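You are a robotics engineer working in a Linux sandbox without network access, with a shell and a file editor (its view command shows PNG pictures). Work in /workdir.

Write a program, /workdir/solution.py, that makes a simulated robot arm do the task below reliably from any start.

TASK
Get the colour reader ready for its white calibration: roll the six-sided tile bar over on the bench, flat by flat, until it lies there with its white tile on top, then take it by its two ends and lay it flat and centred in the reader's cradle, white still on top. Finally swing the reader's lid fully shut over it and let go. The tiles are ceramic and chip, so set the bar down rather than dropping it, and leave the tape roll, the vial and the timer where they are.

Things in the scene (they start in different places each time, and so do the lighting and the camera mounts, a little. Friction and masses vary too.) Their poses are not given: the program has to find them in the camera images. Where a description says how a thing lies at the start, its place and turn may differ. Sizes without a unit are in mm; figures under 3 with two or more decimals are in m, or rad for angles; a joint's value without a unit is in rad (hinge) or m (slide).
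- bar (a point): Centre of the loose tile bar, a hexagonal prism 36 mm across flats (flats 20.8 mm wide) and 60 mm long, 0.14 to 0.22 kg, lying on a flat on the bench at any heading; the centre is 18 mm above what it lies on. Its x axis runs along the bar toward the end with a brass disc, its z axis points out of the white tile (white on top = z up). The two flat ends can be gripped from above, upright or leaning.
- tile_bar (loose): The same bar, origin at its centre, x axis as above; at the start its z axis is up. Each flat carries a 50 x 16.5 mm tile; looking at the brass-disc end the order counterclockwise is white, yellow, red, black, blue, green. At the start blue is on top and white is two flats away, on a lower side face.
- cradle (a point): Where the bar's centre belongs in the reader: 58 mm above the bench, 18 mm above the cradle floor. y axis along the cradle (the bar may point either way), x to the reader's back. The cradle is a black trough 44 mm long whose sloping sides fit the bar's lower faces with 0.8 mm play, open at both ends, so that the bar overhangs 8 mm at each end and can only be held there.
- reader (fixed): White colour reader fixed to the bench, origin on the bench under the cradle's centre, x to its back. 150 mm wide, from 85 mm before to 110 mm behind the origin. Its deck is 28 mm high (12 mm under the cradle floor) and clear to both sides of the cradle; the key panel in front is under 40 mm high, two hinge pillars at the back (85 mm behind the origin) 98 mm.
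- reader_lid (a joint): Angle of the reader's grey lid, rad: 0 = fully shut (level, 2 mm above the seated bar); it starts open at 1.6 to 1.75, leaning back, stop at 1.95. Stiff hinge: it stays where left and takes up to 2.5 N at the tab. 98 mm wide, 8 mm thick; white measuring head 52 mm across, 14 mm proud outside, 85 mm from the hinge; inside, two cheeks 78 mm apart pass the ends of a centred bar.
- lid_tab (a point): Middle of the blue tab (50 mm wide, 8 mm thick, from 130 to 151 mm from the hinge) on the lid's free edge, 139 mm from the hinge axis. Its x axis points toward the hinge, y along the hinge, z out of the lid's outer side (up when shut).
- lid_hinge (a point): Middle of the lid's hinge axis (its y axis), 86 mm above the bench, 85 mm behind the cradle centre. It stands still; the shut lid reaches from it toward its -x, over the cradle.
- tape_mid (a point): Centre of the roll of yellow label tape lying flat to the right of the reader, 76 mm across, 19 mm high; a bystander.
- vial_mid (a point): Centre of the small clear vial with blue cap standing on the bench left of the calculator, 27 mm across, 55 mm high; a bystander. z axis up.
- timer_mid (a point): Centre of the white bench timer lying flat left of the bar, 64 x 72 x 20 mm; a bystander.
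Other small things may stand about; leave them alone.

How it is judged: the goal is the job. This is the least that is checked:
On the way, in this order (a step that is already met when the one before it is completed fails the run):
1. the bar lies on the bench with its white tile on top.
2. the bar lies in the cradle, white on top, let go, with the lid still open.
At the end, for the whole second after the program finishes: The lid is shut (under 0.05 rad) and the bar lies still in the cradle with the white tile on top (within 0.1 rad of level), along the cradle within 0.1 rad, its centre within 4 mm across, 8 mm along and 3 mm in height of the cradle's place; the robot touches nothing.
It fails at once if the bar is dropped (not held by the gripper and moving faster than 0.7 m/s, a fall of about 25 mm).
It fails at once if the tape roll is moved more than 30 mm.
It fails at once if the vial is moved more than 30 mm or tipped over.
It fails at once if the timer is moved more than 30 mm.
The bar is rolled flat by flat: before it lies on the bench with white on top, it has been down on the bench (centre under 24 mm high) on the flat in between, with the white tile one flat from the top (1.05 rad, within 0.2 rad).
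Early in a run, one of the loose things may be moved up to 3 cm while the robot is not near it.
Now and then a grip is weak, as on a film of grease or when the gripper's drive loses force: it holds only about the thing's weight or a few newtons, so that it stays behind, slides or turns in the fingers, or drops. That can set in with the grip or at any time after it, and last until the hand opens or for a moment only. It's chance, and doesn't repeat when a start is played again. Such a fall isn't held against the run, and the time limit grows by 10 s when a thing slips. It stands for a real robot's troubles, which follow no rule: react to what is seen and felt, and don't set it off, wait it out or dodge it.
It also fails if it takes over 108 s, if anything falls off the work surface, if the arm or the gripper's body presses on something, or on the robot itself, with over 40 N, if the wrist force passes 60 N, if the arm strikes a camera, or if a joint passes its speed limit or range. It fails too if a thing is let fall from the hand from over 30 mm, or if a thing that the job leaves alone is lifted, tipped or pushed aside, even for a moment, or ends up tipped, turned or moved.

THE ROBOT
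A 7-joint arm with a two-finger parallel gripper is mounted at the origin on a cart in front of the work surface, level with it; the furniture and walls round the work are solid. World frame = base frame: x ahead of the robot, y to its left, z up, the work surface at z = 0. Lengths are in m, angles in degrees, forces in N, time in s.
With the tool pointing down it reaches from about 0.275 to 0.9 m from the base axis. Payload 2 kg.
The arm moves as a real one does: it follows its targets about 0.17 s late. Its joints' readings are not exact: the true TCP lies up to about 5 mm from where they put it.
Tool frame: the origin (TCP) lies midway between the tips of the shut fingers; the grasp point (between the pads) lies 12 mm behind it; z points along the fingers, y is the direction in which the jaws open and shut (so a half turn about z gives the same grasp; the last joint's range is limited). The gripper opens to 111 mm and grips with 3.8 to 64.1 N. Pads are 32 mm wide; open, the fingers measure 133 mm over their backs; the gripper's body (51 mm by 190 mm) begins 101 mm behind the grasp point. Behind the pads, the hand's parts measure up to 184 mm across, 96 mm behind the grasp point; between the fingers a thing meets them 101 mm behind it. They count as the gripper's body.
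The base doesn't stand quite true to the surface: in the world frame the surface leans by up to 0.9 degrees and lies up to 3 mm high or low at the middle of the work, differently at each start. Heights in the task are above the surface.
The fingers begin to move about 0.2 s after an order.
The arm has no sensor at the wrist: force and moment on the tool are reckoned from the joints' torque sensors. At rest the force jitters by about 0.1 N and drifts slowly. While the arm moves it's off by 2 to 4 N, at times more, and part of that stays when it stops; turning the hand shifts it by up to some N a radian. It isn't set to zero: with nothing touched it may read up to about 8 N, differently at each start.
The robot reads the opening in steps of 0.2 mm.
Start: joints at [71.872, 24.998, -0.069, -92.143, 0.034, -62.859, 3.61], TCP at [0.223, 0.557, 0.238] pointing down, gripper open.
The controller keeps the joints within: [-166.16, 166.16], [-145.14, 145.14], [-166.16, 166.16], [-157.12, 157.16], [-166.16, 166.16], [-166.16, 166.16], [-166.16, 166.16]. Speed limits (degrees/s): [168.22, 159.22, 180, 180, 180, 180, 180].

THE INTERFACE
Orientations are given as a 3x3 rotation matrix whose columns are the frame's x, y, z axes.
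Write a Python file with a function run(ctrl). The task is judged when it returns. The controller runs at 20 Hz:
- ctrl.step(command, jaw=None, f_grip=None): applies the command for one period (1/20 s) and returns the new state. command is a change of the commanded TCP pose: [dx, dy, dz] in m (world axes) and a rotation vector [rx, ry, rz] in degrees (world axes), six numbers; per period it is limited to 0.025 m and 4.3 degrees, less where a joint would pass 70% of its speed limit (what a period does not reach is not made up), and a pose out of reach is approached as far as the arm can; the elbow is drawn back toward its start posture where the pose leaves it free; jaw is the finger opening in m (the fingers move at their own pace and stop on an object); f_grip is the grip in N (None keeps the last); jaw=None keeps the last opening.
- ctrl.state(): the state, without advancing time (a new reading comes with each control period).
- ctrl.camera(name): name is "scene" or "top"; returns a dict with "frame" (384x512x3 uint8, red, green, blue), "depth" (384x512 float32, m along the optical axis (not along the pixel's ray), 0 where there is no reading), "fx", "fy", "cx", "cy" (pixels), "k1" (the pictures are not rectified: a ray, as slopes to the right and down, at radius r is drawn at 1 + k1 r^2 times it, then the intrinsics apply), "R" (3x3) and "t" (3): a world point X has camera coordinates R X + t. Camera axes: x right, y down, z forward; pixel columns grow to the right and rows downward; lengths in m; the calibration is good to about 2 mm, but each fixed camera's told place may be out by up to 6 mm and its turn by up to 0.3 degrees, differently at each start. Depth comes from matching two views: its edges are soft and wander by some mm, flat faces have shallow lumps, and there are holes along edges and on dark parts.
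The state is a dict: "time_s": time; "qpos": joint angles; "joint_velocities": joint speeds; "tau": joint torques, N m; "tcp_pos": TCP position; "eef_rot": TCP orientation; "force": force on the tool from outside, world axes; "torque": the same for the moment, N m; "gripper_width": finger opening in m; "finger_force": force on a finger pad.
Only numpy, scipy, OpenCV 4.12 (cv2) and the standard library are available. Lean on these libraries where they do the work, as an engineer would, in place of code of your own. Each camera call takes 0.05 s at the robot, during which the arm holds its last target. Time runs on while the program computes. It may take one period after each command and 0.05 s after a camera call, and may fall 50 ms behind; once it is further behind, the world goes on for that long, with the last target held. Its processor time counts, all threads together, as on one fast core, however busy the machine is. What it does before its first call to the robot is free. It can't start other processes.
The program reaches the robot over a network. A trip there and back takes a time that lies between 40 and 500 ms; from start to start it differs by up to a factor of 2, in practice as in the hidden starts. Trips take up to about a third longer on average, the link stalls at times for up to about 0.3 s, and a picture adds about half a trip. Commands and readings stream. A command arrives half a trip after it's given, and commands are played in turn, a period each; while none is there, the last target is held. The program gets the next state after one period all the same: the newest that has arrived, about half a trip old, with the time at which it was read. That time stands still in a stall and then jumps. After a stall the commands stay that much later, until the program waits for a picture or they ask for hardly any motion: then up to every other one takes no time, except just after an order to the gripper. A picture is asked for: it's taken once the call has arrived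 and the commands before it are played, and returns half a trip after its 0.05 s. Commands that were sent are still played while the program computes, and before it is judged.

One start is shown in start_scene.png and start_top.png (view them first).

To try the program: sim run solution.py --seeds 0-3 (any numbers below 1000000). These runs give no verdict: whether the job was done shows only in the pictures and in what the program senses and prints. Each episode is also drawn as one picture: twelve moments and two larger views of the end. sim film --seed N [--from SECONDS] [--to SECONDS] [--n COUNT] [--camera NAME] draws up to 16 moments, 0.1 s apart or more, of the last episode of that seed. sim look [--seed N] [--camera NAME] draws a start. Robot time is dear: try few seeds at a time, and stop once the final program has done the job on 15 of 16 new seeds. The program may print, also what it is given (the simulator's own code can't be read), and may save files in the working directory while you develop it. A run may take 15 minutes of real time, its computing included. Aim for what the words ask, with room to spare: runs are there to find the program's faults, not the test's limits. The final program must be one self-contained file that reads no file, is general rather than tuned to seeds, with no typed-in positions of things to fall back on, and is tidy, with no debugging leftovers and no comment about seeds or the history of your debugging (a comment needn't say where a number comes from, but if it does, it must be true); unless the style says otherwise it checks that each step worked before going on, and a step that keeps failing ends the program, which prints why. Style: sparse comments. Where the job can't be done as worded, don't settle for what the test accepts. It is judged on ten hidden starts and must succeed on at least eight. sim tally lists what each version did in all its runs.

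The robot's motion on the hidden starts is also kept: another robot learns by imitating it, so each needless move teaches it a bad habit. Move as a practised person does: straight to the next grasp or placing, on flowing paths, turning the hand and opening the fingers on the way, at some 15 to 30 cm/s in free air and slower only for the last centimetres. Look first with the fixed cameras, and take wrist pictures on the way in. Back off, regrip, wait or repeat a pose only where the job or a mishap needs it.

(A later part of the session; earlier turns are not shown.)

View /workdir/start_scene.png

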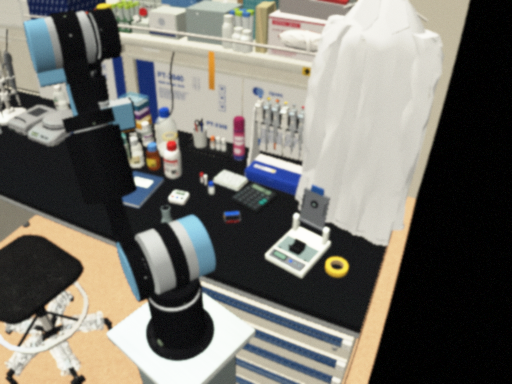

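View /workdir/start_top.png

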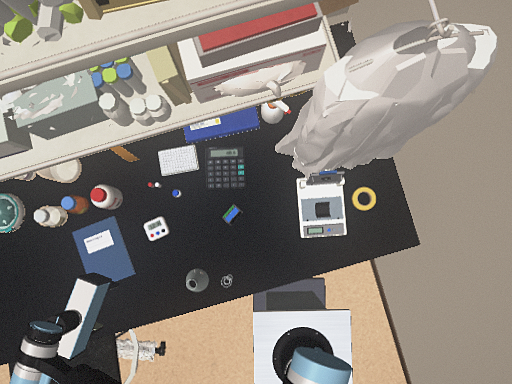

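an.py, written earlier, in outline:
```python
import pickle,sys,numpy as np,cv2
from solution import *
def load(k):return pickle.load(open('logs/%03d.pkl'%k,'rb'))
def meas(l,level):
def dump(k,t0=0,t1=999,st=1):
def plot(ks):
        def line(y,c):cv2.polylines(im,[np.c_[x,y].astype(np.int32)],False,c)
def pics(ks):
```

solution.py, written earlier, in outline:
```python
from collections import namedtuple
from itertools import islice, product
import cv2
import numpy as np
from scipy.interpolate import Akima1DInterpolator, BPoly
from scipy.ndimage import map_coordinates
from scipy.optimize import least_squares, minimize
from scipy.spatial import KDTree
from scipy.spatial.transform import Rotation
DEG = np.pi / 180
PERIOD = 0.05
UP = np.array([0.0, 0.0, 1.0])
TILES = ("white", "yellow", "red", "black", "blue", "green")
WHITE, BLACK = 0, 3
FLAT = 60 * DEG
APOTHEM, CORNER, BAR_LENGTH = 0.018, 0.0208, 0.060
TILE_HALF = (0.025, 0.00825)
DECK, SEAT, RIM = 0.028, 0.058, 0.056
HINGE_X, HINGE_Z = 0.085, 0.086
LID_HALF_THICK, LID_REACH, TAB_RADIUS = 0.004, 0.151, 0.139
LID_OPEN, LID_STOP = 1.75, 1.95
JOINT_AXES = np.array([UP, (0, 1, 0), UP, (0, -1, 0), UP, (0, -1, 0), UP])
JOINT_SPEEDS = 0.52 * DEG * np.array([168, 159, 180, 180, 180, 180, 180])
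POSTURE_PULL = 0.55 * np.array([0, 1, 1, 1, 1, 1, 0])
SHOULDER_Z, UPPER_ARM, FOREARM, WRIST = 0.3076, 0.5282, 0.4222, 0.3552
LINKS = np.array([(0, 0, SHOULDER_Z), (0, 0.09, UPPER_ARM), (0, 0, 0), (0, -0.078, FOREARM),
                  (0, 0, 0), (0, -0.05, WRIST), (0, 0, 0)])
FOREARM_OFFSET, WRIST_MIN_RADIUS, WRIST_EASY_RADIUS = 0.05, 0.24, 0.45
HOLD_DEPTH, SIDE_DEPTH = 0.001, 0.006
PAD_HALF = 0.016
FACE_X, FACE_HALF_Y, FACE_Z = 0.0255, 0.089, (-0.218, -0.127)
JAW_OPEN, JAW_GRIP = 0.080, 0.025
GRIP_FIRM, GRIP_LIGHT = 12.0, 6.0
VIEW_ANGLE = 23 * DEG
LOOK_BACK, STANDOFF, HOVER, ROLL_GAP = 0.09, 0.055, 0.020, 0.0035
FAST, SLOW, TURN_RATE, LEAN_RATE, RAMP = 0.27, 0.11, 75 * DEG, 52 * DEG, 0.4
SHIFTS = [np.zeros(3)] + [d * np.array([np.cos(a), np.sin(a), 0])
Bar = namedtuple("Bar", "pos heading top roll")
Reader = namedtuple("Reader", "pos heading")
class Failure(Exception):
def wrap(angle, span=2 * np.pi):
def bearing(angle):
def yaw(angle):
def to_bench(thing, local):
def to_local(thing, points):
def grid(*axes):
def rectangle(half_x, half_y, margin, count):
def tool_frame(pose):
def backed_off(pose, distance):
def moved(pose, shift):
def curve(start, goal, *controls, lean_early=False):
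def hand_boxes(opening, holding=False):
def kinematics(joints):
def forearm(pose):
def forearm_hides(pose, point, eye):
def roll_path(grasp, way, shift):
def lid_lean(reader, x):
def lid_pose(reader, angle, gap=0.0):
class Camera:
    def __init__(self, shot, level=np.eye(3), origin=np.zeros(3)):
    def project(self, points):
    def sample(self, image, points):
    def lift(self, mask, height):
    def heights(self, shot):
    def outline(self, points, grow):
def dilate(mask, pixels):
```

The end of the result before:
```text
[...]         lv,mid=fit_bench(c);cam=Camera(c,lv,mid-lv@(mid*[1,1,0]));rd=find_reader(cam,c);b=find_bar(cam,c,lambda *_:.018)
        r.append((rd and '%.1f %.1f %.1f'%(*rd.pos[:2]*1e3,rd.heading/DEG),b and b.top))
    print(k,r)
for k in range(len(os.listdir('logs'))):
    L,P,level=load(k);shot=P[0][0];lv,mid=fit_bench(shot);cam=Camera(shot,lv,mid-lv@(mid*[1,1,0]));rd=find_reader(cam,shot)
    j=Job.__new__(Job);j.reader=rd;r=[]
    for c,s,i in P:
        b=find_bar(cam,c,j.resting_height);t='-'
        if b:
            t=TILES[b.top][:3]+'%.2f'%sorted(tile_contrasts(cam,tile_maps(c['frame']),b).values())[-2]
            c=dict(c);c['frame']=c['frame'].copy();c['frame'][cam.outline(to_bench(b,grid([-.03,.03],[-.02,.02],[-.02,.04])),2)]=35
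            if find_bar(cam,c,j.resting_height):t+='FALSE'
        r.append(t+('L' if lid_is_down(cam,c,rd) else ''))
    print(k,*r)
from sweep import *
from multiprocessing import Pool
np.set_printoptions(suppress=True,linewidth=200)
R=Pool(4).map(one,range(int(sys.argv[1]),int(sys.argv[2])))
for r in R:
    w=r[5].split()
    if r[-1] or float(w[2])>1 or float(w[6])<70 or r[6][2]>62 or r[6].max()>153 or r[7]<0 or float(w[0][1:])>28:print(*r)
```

```bash
cd /workdir && cat > r209.py <<'E'
from an import *
import solution as S
np.set_printoptions(suppress=True,linewidth=200,precision=3)
L,P,level=load(19)
class C:
    def __init__(s): s.i=0;s.k=0;s.st=P[0][1]
    def state(s):return s.st
    def camera(s,n):
        p=P[min(s.k,len(P)-1)];s.k+=1;s.st=p[1];return p[0]
    def step(s,*a,**k):
        s.st=L[min(s.i,len(L)-1)][5];s.i+=1;return s.st
j=Job(C());print(j.bar,j.reader);print('grasp0',j.plan()[0])
j.approach();print(j.bar,j.arm.pose)
g,r=j.plan();print('grasp',g)
cl=j.clutter
def parts(path,opening=JAW_OPEN):
    for pose in path:
        tcp,rot=tool_frame(pose);arm=np.vstack([forearm(pose)[::2],backed_off(pose,WRIST)[:3]])
        d,i=cl.overhead.query(arm);o=[]
        for b in hand_boxes(opening):
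            v=(abs((cl.points-(tcp+rot@b.mean(0)))@rot)-np.ptp(b,axis=0)/2).max(1);o.append(v.min())
        print(pose,'wr%.3f'%(np.hypot(*(tcp-WRIST*rot[:,2])[:2])-.24),'ov%.3f'%(d.min()-.05),d.argmin(),cl.overhead.data[i[d.argmin()]],np.array(o))
far=np.linalg.norm(g[:3]-j.arm.pose[:3]);e=backed_off(g,max(.045,.5*far))[:3]
parts(curve(j.arm.pose,g,e,e,backed_off(g,.035)[:3])[::5])
ims=[]
for c,_,_ in P[:2]:
    im=c['frame'][...,::-1].copy();ims.append(im)
h=cl.tops;ims.append(cv2.applyColorMap((h.clip(0,.25)*1000).astype(np.uint8),cv2.COLORMAP_JET))
ims.append(cv2.applyColorMap((j.camera.heights(P[1][0]).clip(0,.25)*1000).astype(np.uint8),cv2.COLORMAP_JET))
ims=[cv2.resize(i[100:290,80:300],None,fx=3,fy=3,interpolation=0) for i in ims]
cv2.imwrite('pics/q.png',np.vstack([np.hstack(ims[:2]),np.hstack(ims[2:])]))
E
python3 r209.py
```

View /workdir/pics/q.png

```text
Bar(pos=array([0.465, 0.349, 0.018]), heading=np.float64(1.4199492105675557), top=4, roll=0.0) Reader(pos=array([ 0.49 , -0.001,  0.   ]), heading=np.float64(-0.2443897711210834))
grasp0 [ 0.465  0.349  0.018 -0.151  0.524]
Bar(pos=array([0.465, 0.349, 0.018]), heading=np.float64(1.4200093793576731), top=4, roll=0.0) [0.498 0.373 0.096 0.635 0.524]
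grasp [ 0.465  0.349  0.018 -0.151  0.524]
[0.498 0.373 0.096 0.635 0.524] wr0.560 ov0.022 2 [0.587 0.412 0.434] [0.055 0.05  0.051 0.102 0.132]
[0.495 0.365 0.084 0.512 0.524] wr0.551 ov-0.005 2 [0.587 0.412 0.434] [0.047 0.046 0.064 0.121 0.129]
[0.493 0.359 0.075 0.393 0.524] wr0.543 ov-0.029 2 [0.587 0.412 0.434] [0.039 0.043 0.07  0.131 0.132]
[0.491 0.354 0.068 0.279 0.524] wr0.534 ov-0.034 2 [0.587 0.412 0.434] [0.038 0.043 0.065 0.131 0.141]
[0.489 0.351 0.063 0.174 0.524] wr0.525 ov-0.018 2 [0.587 0.412 0.434] [0.043 0.042 0.061 0.143 0.149]
[0.487 0.349 0.058 0.081 0.524] wr0.517 ov-0.000 2 [0.587 0.412 0.434] [0.049 0.041 0.057 0.151 0.141]
[0.485 0.348 0.054 0.001 0.524] wr0.508 ov0.015 2 [0.587 0.412 0.434] [0.053 0.04  0.058 0.145 0.143]
[ 0.483  0.347  0.05  -0.064  0.524] wr0.501 ov0.025 1 [0.587 0.412 0.434] [0.058 0.039 0.057 0.14  0.139]
[ 0.481  0.347  0.046 -0.111  0.524] wr0.494 ov0.033 1 [0.587 0.412 0.434] [0.061 0.036 0.054 0.135 0.134]
[ 0.478  0.347  0.04  -0.141  0.524] wr0.489 ov0.039 1 [0.587 0.412 0.434] [0.062 0.033 0.05  0.129 0.128]
[ 0.474  0.348  0.034 -0.151  0.524] wr0.484 ov0.043 1 [0.587 0.412 0.434] [0.062 0.028 0.043 0.121 0.126]
[ 0.47   0.349  0.026 -0.151  0.524] wr0.481 ov0.046 2 [0.587 0.412 0.434] [0.062 0.024 0.033 0.112 0.126]
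```

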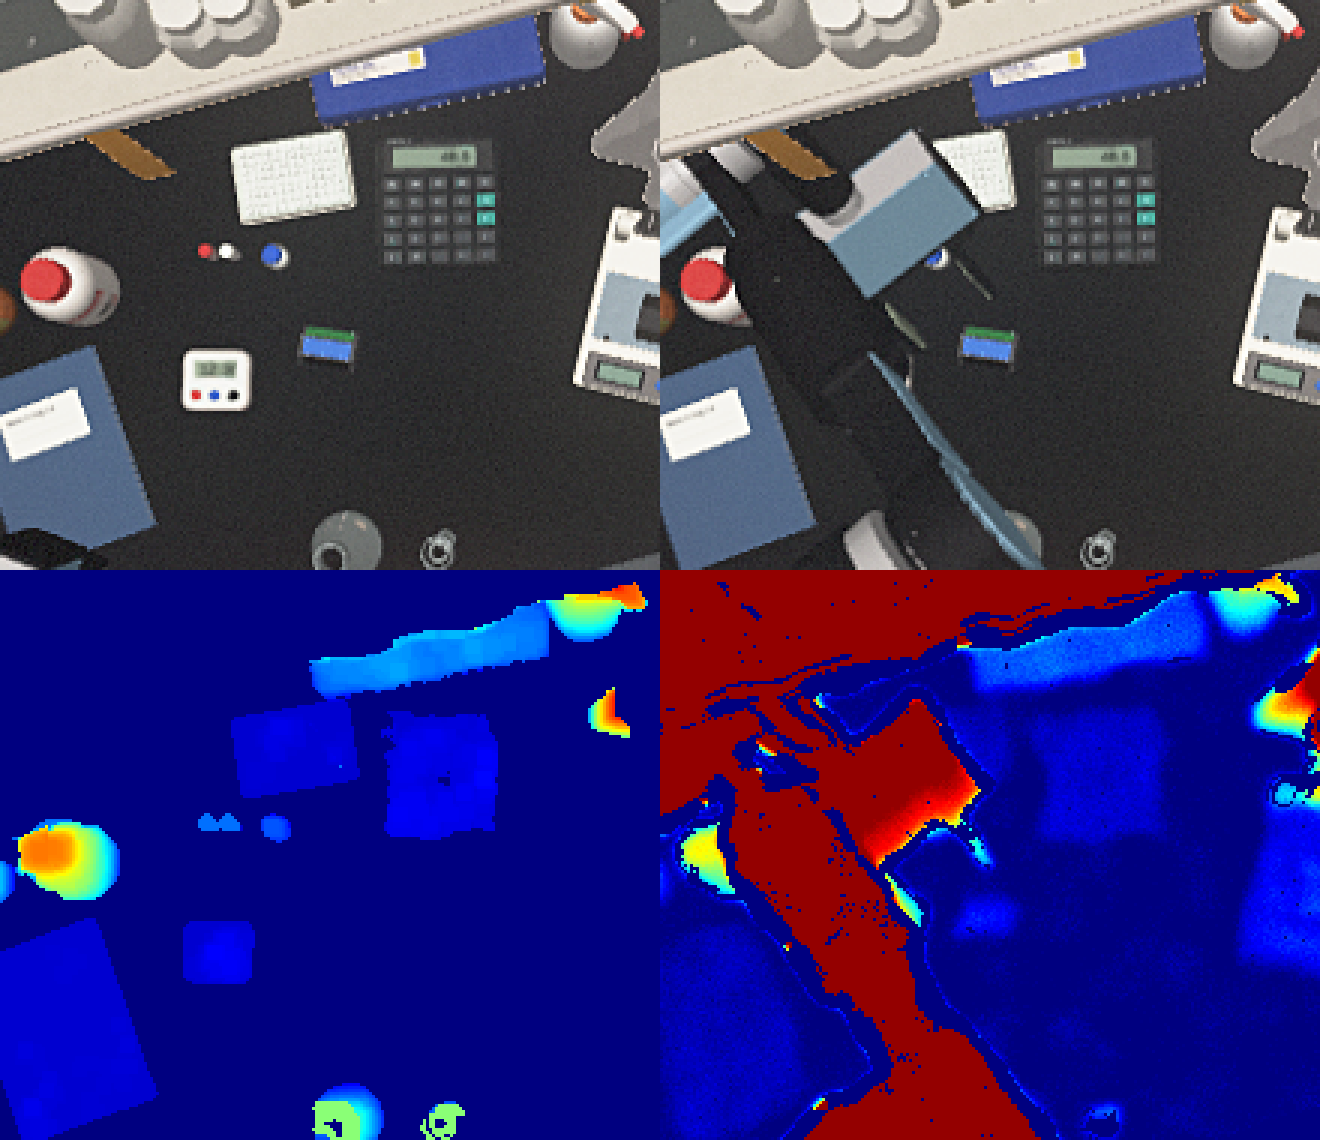

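```bash
cd /workdir && cat > ov.py <<'E'
from an import *
import os
np.set_printoptions(suppress=True,linewidth=200,precision=3)
ims=[]
for k in (19,0,1,2,3,4,7,8,9,10,11,12,13,16,17,18):
    L,P,level=load(k)
    class C:
        def state(s):return P[0][1]
        def camera(s,n):return P[0][0]
    j=Job(C());d=j.clutter.overhead.data;d=d[:len(d)//2]
    im=np.full((300,300,3),255,np.uint8)
    for p in d:
        cv2.circle(im,(int((0.8-p[1])*250),int((1.2-p[0])*250)),1,tuple(int(v) for v in cv2.applyColorMap(np.uint8([[(p[2]-.3)/.4*255]]),cv2.COLORMAP_JET)[0,0]),-1)
    cv2.putText(im,str(k),(5,290),0,.5,0);ims.append(im)
    if k==19:
        print(d[np.linalg.norm(d-[.587,.412,.45],axis=1)<.12]); u,v=j.camera.project(np.array([.587,.412,.479])).round().astype(int);print(u,v);print(j.camera.heights(P[0][0])[v-6:v+7,u-6:u+7].round(2))
cv2.imwrite('pics/q.png',np.vstack([np.hstack(ims[i:i+4]) for i in range(0,16,4)]))
E
python3 ov.py
```

View /workdir/pics/q.png

```text
[[0.598 0.412 0.565]
 [0.591 0.416 0.53 ]
 [0.587 0.414 0.515]
 [0.587 0.412 0.479]]
129 156
[[ 0.51  0.49 -1.   -1.   -1.   -1.   -1.   -1.   -1.   -1.   -1.   -1.    0.03]
 [ 0.52  0.5   0.48 -1.   -1.   -1.    0.31 -1.   -1.   -1.   -1.   -1.   -1.  ]
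 [ 0.52  0.51  0.5   0.49 -1.   -1.   -1.    0.35 -1.   -1.   -1.   -1.   -1.  ]
 [ 0.52  0.51  0.51  0.5   0.49  0.47 -1.   -1.   -1.   -1.   -1.   -1.   -1.  ]
 [ 0.5   0.51  0.51  0.5   0.5   0.49  0.47  0.46 -1.   -1.   -1.   -1.   -1.  ]
 [-1.    0.49  0.49  0.5   0.5   0.49  0.48  0.47  0.46 -1.   -1.   -1.   -1.  ]
 [-1.   -1.   -1.    0.48  0.48  0.48  0.48  0.47  0.46  0.44 -1.    0.37  0.32]
 [-1.   -1.   -1.    0.44  0.46  0.46  0.46  0.45  0.43 -1.   -1.   -1.    0.28]
 [-1.   -1.   -1.   -1.   -1.    0.41  0.42  0.41 -1.   -1.   -1.   -1.   -1.  ]
 [ 0.14 -1.   -1.   -1.   -1.   -1.   -1.   -1.   -1.   -1.   -1.   -1.   -1.  ]
 [ 0.06 -1.   -1.   -1.   -1.   -1.   -1.   -1.   -1.   -1.   -1.   -1.   -1.  ]
 [ 0.02  0.03 -1.   -1.   -1.   -1.   -1.   -1.   -1.   -1.   -1.   -1.   -1.  ]
 [ 0.    0.    0.02 -1.   -1.   -1.   -1.   -1.   -1.   -1.   -1.   -1.   -1.  ]]
```

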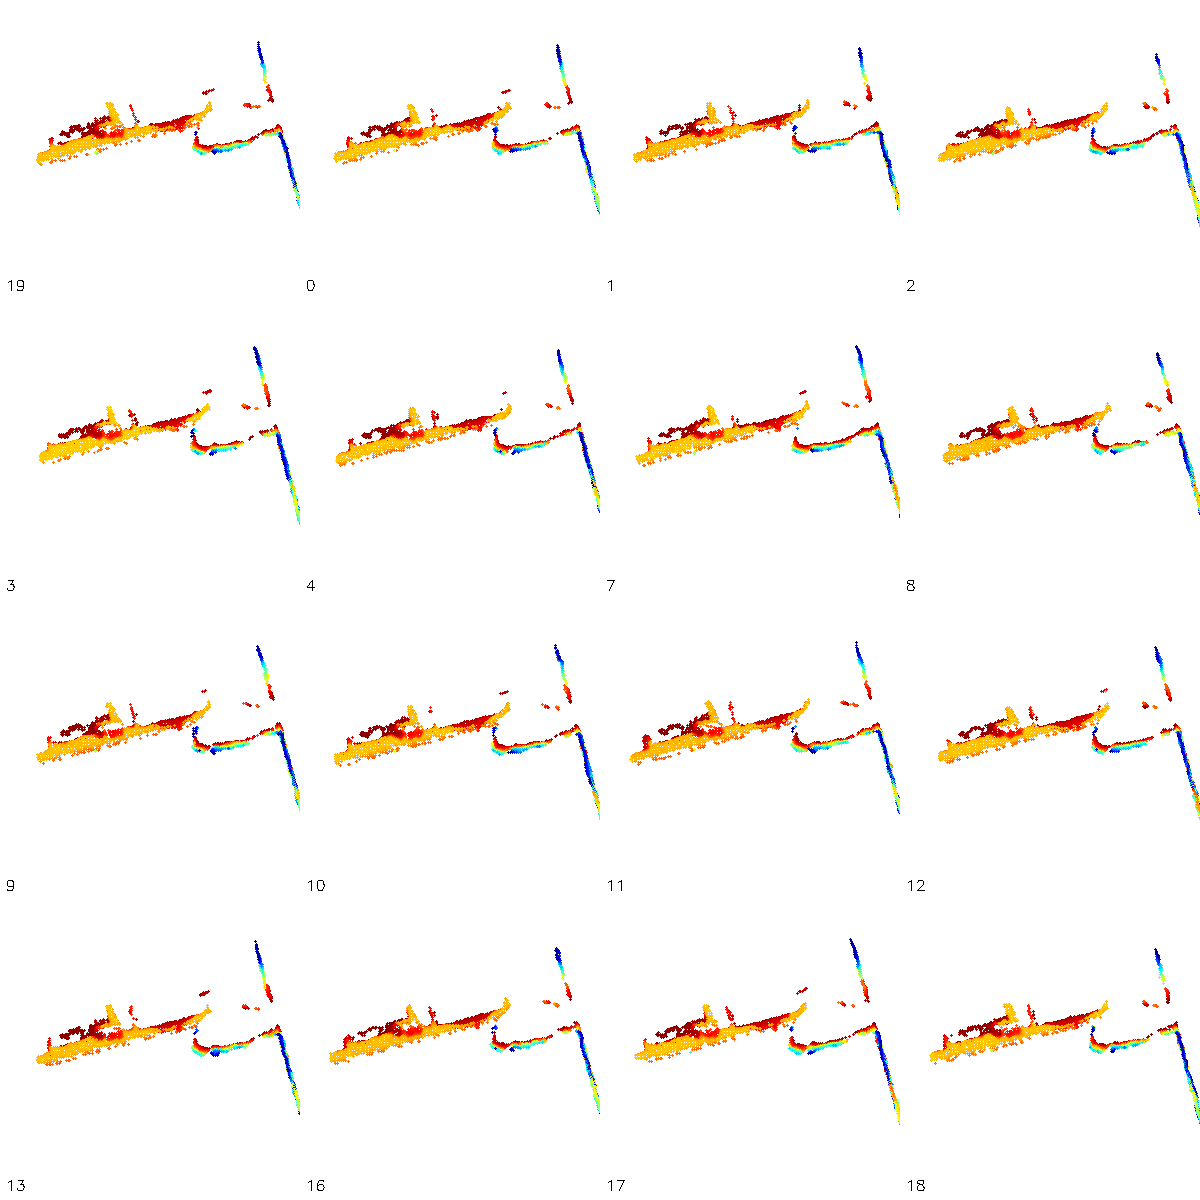

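```bash
cd /workdir && cat > strip.py <<'E'
from an import *
import os
np.set_printoptions(suppress=True,linewidth=200,precision=3)
def chain(q):
    rot,pos,out=np.eye(3),np.zeros(3),[]
    for t,l in zip(Rotation.from_rotvec(JOINT_AXES*q[:,None]).as_matrix(),LINKS):
        rot=rot@t;out.append((pos,rot));pos=pos+rot@l
    return out,pos
S=np.c_[np.full(16,.587),np.full(16,.412),np.linspace(.42,.57,16)]
for k in range(len(os.listdir('logs'))):
    L,P,level=load(k);best=(9,)
    for l in L:
        c,tcp=chain(l[5]['qpos']*DEG)
        e,r=c[3];w=c[5][0]
        fa=np.linspace(e,e+r@[0,0,FOREARM],30);hand=np.linspace(c[6][0]-c[6][1]@[0,0,WRIST],c[6][0],20)
        pts=np.vstack([fa,hand,np.linspace(fa[-1],hand[0],6)])
        d=np.linalg.norm(pts[:,None]-S,axis=2);
        if d.min()<best[0]:best=(d.min().round(3),round(l[5]['time_s'],1),np.unravel_index(d.argmin(),d.shape)[0],l[5]['force']-L[0][5]['force'])
    print(k,*best)
E
python3 strip.py; sim film --seed 209 --from 3.5 --to 4.3 --n 1 --camera scene; python3 -c "
import cv2
a=cv2.imread('/workdir/start_scene.png');print(a.shape)
h,w=a.shape[:2];cv2.imwrite('/workdir/pics/q.png',cv2.resize(a[int(h*.05):int(h*.5),int(w*.25):int(w*.65)],(1200,1000),interpolation=cv2.INTER_CUBIC))"
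```

View /workdir/pics/q.png

```text
0 0.062 5.4 30 [ 3.41  -3.6   -3.044]
1 0.131 4.8 30 [ 1.709  1.076 -1.657]
2 0.083 11.1 54 [ 0.298  1.398 -1.839]
3 0.071 11.6 29 [ 2.029  4.502 -1.756]
4 0.132 11.9 29 [-1.052 -1.493 -4.325]
5 0.131 11.9 29 [-0.482 -0.794 -4.123]
6 0.13 4.9 30 [ 1.445  0.995 -1.293]
7 0.068 10.6 53 [-1.718 -2.064 -0.87 ]
8 0.068 2.1 30 [-0.414  0.048 -0.474]
9 0.08 12.4 54 [-0.497  2.023  0.531]
10 0.183 13.2 29 [ 0.219 -3.891 -0.314]
11 0.098 22.2 30 [-1.185  0.426 -2.242]
12 0.052 2.7 51 [0.161 0.892 0.505]
13 0.075 12.3 29 [ 1.167 -0.159 -0.477]
14 0.075 12.4 28 [ 1.057 -0.231 -0.018]
15 0.074 12.5 28 [ 0.645 -0.017 -0.816]
16 0.222 2.5 29 [-1.328  1.023  0.198]
17 0.149 4.5 29 [-1.329 -1.733 -0.964]
18 0.137 17.8 30 [-1.999  0.598 -1.504]
19 0.066 2.1 32 [ 0.302  0.172 -0.489]
picture: /workdir/pics/part_1_209.png
(384, 512, 3)
```

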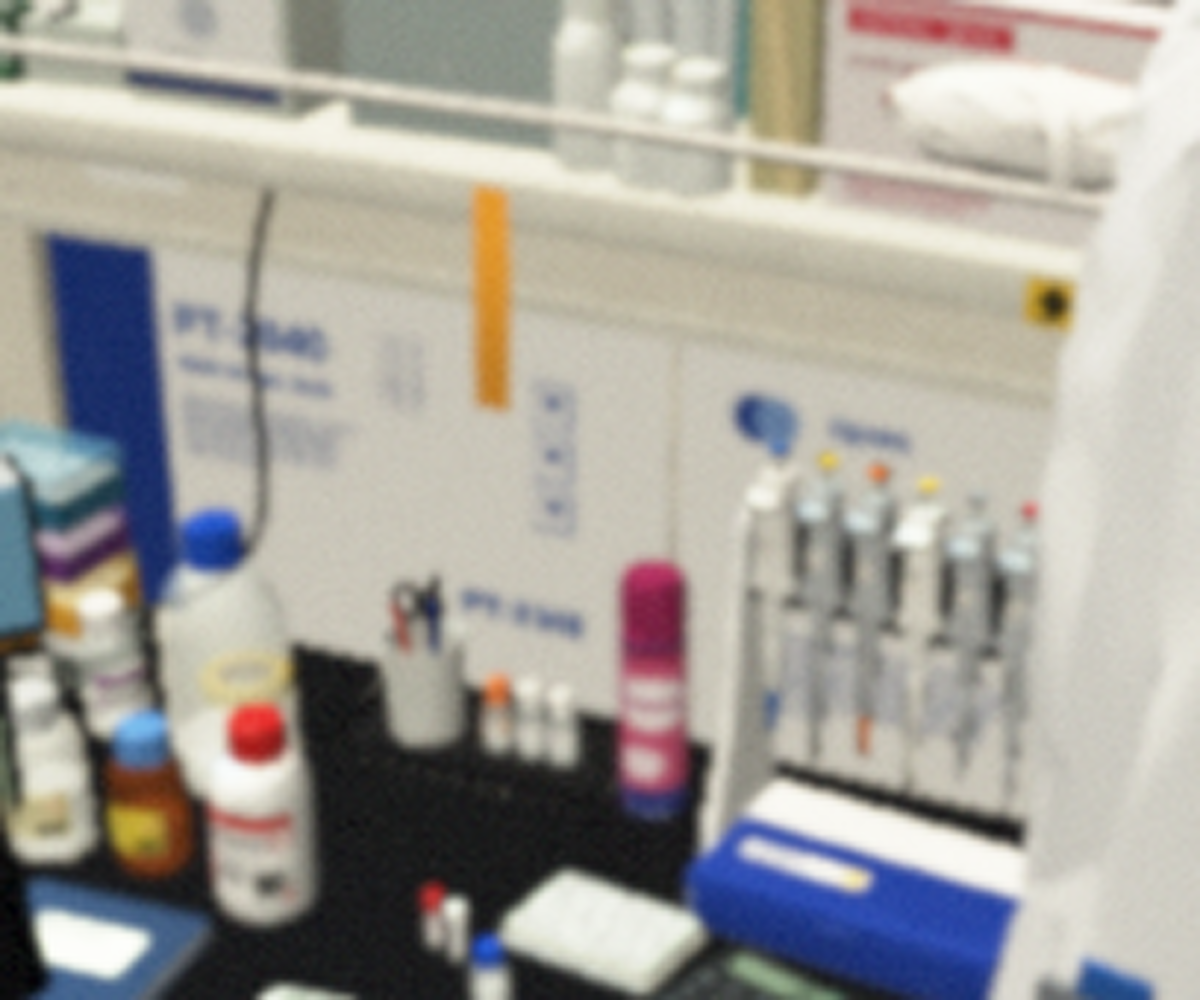

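```bash
cd /workdir && cat > r2.py <<'E'
from an import *
import os
np.set_printoptions(suppress=True,linewidth=200,precision=3)
def job(k):
    L,P,level=load(k)
    class C:
        def state(s):return P[0][1]
        def camera(s,n):return P[0][0]
    return Job(C()),P
j,P=job(19);grasp=j.plan()[0];cl=j.clutter
left = bearing(np.arctan2(grasp[1], grasp[0]) + np.pi / 2);to_turn=j.arm.pose[3]-grasp[3]
options = sorted(product((LOOK_BACK, STANDOFF), np.arange(0, 76, 15) * DEG, (0, 0.03, 0.06)),key=lambda o: (LOOK_BACK - o[0]) / 0.02 + o[1] / (30 * DEG) + o[2] / 0.04)
for back,turn,aside in options:
    p=moved(backed_off(grasp + [0, 0, 0, np.clip(to_turn, -turn, turn), 0], back), aside * left)
    e=backed_off(grasp,.045)[:3];path=curve(p,grasp,e,e,backed_off(grasp,.035)[:3])
    r=[]
    for dip in (0,.3,.5):
        q=path.copy();q[:,4]*=1-dip*np.sin(np.linspace(0,np.pi,60))**1;r.append(cl.clearance(q[4:40:5],JAW_OPEN))
    print(back,round(turn/DEG),aside,forearm_hides(p,j.bar.pos,j.camera.eye),'%.3f'%cl.clearance([p],JAW_OPEN),np.array(r))
ims=[]
for k in (19,0,1,2,3,4,7,8,9,10,11,12,13,16,17,18):
    j,P=job(k);u,v=j.camera.project(np.array([.587,.412,.479])).round().astype(int);h=j.camera.heights(P[0][0])[v-25:v+20,u-25:u+20]
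    a=cv2.applyColorMap((h.clip(0,.7)/.7*255).astype(np.uint8),cv2.COLORMAP_JET);a[h==-1]=0
    ims.append(cv2.resize(np.hstack([P[0][0]['frame'][v-25:v+20,u-25:u+20,::-1],a]),None,fx=4,fy=4,interpolation=0))
cv2.imwrite('pics/q.png',np.vstack([np.hstack(ims[i:i+4]) for i in range(0,16,4)]))
E
python3 r2.py
```

View /workdir/pics/q.png

```bash
cd /workdir && cat sweep.py
```

```text
0.09 0 0 True 0.037 [0.033 0.011 0.001]
0.09 15 0 True -0.005 [-0.002 -0.012 -0.016]
0.09 0 0.03 True 0.009 [ 0.014  0.007 -0.005]
0.09 30 0 True -0.030 [-0.043 -0.036 -0.04 ]
0.09 15 0.03 True -0.025 [-0.018 -0.029 -0.036]
0.09 0 0.06 True -0.019 [-0.006 -0.012 -0.013]
0.09 45 0 False 0.023 [-0.037 -0.03  -0.016]
0.055 0 0 True 0.034 [0.034 0.013 0.007]
0.09 30 0.03 True -0.008 [-0.038 -0.033 -0.03 ]
0.09 15 0.06 True -0.024 [-0.028 -0.038 -0.04 ]
0.09 60 0 False 0.063 [-0.031 -0.021 -0.018]
0.09 45 0.03 False 0.043 [-0.032 -0.023 -0.014]
0.055 15 0 True -0.009 [-0.002 -0.007 -0.011]
0.09 30 0.06 True 0.018 [-0.031 -0.029 -0.016]
0.055 0 0.03 True 0.010 [0.016 0.009 0.003]
0.09 75 0 False 0.067 [-0.026 -0.015 -0.016]
0.09 60 0.03 False 0.065 [-0.029 -0.017 -0.018]
0.055 30 0 True -0.028 [-0.033 -0.027 -0.025]
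0.09 45 0.06 False 0.043 [-0.026 -0.02  -0.018]
0.055 15 0.03 True -0.023 [-0.015 -0.018 -0.022]
0.055 0 0.06 True -0.008 [ 0.001 -0.004 -0.005]
0.055 45 0 False 0.022 [-0.028 -0.021 -0.01 ]
0.09 75 0.03 False 0.054 [-0.026 -0.014 -0.017]
0.09 60 0.06 False 0.059 [-0.026 -0.014 -0.016]
0.055 30 0.03 True -0.004 [-0.027 -0.021 -0.018]
0.055 15 0.06 True -0.015 [-0.018 -0.019 -0.019]
0.055 60 0 False 0.029 [-0.026 -0.016 -0.009]
0.09 75 0.06 False 0.048 [-0.026 -0.012 -0.017]
0.055 45 0.03 False 0.020 [-0.025 -0.017 -0.006]
0.055 30 0.06 False 0.022 [-0.022 -0.019 -0.007]
0.055 75 0 False 0.030 [-0.023 -0.013 -0.009]
0.055 60 0.03 False 0.020 [-0.025 -0.013 -0.009]
0.055 45 0.06 False 0.018 [-0.021 -0.015 -0.009]
0.055 75 0.03 False 0.021 [-0.023 -0.011 -0.01 ]
0.055 60 0.06 False 0.018 [-0.022 -0.011 -0.008]
0.055 75 0.06 False 0.019 [-0.023 -0.01  -0.01 ]
```

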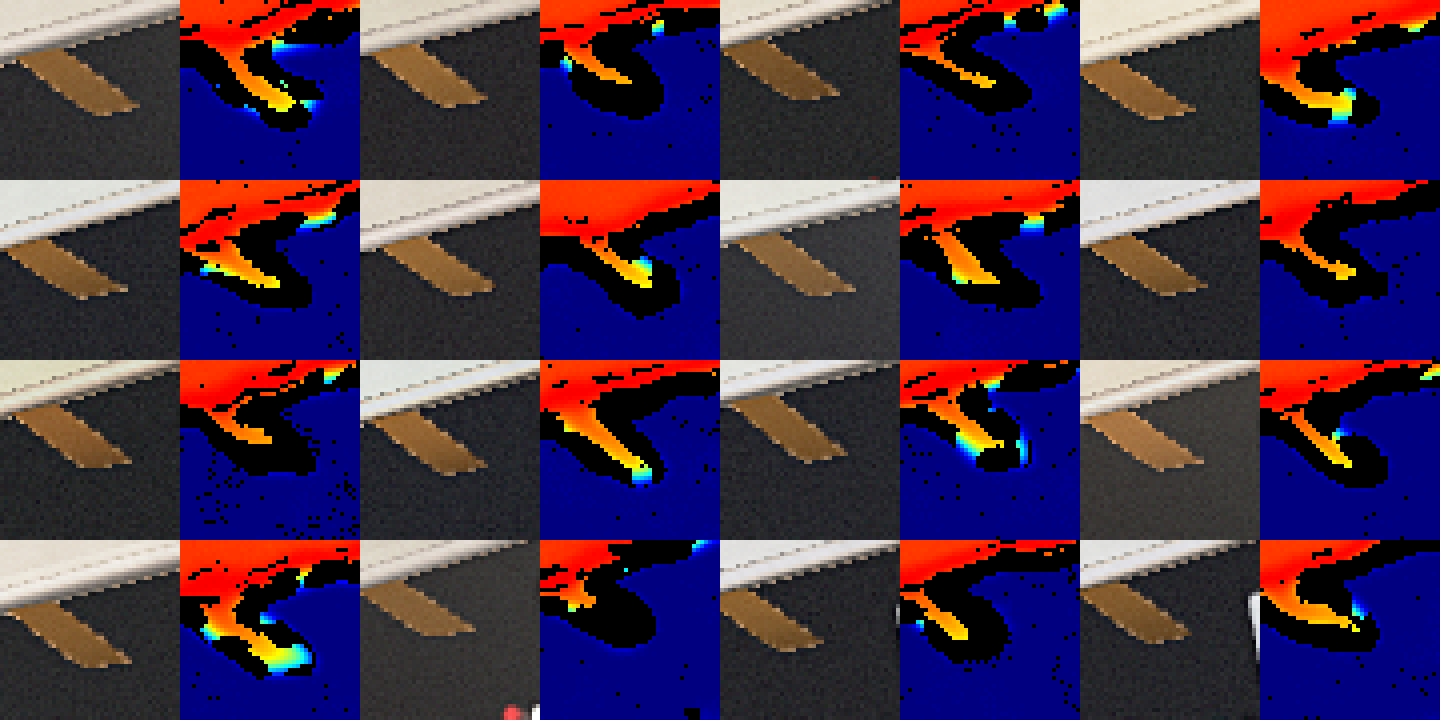

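```text
import sys,pickle,numpy as np,solution as S,io,contextlib
from solution import *
from ik import VMAX,LIM
d=pickle.load(open('data/c0.pkl','rb'))
class Sim:
    def __init__(s):
        s.q0=s.q=d['s']['qpos']*DEG;s.hist=[s.q]*6;s.t=0;s.drop=0;s.peak=0;s.jaw=.11;s.Q=[];s.tag=[]
    def camera(s,n):s.t+=.3;s.hist+=[s.q]*6;return d['top'][0]
    def state(s):
        q=s.hist[-6];p,R,_=kinematics(q)
        return dict(time_s=s.t,qpos=q/DEG,tcp_pos=p,eef_rot=R,force=np.zeros(3),gripper_width=max(s.jaw,s.job.arm.held if hasattr(s,'job') else .06),finger_force=12)
    def step(s,c,jaw=None,f_grip=None):
        if jaw is not None:s.jaw=jaw
        p,R,J=kinematics(s.q);pt=p+c[:3];Rt=Rotation.from_rotvec(c[3:]*DEG).as_matrix()@R;qn=s.q
        for it in range(3):
            if it:p,R,J=kinematics(qn)
            e=np.r_[pt-p,Rotation.from_matrix(Rt@R.T).as_rotvec()];z=POSTURE_PULL*.05*(s.q0-qn)*(it==0)
            qn=np.clip(qn+z+np.linalg.pinv(J)@(e-J@z),-LIM,LIM)
        r=np.max(abs(qn-s.q)/(VMAX*.05));s.peak=max(s.peak,r);s.q=s.q+(qn-s.q)/max(1,r/.7);s.drop+=np.linalg.norm(kinematics(s.q)[0]-pt)
        s.hist.append(s.q);s.Q.append(s.q);s.t+=.05;return s.state()
def one(seed):
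    g=np.random.default_rng(seed);u=lambda a,b:a+(b-a)*g.beta(.5,.5)
    rd=Reader(np.array([u(.41,.53),u(-.09,.04),0]),u(-17,17)*DEG);W={'bar':Bar(np.array([u(.40,.51),u(.17,.40),.018]),g.uniform(-3.14,3.14),4,0.)};b0=W['bar']
    if not hasattr(S,'fb'):S.fb=S.find_bar;S.fr=S.find_reader
    sim=Sim();S.find_reader=lambda *a:rd;S.find_bar=lambda *a,**k:W['bar'];S.find_hand=lambda *a:None;S.refine_bar=lambda c,m,b,**k:b;S.lid_is_down=lambda *a:True
    real=S.fb(Camera(d['top'][0]),d['top'][0],lambda *a:.018);rr=S.fr(Camera(d['top'][0]),d['top'][0])
    class C(Clutter):
        def update(s,shot,bar,hand):
            if not hasattr(s,'points'):s.on_reader=s.camera.outline(to_bench(rr,grid([-.09,.12],[-.08,.08],[0,.1])),3);super().update(shot,real,hand)
    S.Clutter=C
    class J(Job):
        def set_down(s,rest,depth):
            s.arm.follow(curve(s.arm.pose,np.r_[s.arm.pose[:2],rest,s.arm.pose[3:]]),.012);s.arm.open();b=W['bar']
            W['bar']=Bar(s.arm.pose[:3].copy(),b.heading if rest<.03 else rd.heading+np.pi/2,((b.top+1)%6 if s.arm.held>.05 else b.top) if rest<.03 else 0,0.)
        def place_in_cradle(s):
            s.lower(np.r_[s.seat,rd.heading,s.arm.pose[4]],0);return True
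        def swing_lid(s,a):super().swing_lid(a);return True
    msg=''
    with contextlib.redirect_stdout(io.StringIO()):
        try:j=J(sim);sim.job=j;j.seat_bar();j.shut_lid()
        except Failure as e:msg=str(e)
    Q=np.array(sim.Q or [sim.q]);sh=9
    for q in Q[::3]:
        p,R,_=kinematics(q);w=p-WRIST*R[:,2];Ru=Rotation.from_euler('ZYZ',q[:3]).as_matrix();e=SHOULDER_Z*UP+Ru@[0,.012,UPPER_ARM]
        X=np.linspace(w,e,10);U=X@bearing(14.5*DEG);sh=min(sh,np.hypot(np.maximum(.675-U,0),np.maximum(.54-X[:,2],0)).min())
    return seed,rd.pos[:2].round(2),round(rd.heading/DEG),b0.pos[:2].round(2),round(b0.heading/DEG),'T%.1f drop %.1f peak %.2f shelf %.0f'%(sim.t,sim.drop*1e3,sim.peak,sh*1e3),(abs(Q).max(0)/DEG).round(),round(Q[:,1].min()/DEG),msg
if __name__=='__main__':
    from multiprocessing import Pool
    np.set_printoptions(suppress=True,linewidth=200)
    for r in Pool(4).map(one,range(int(sys.argv[1]),int(sys.argv[2]))):print(*r)
```

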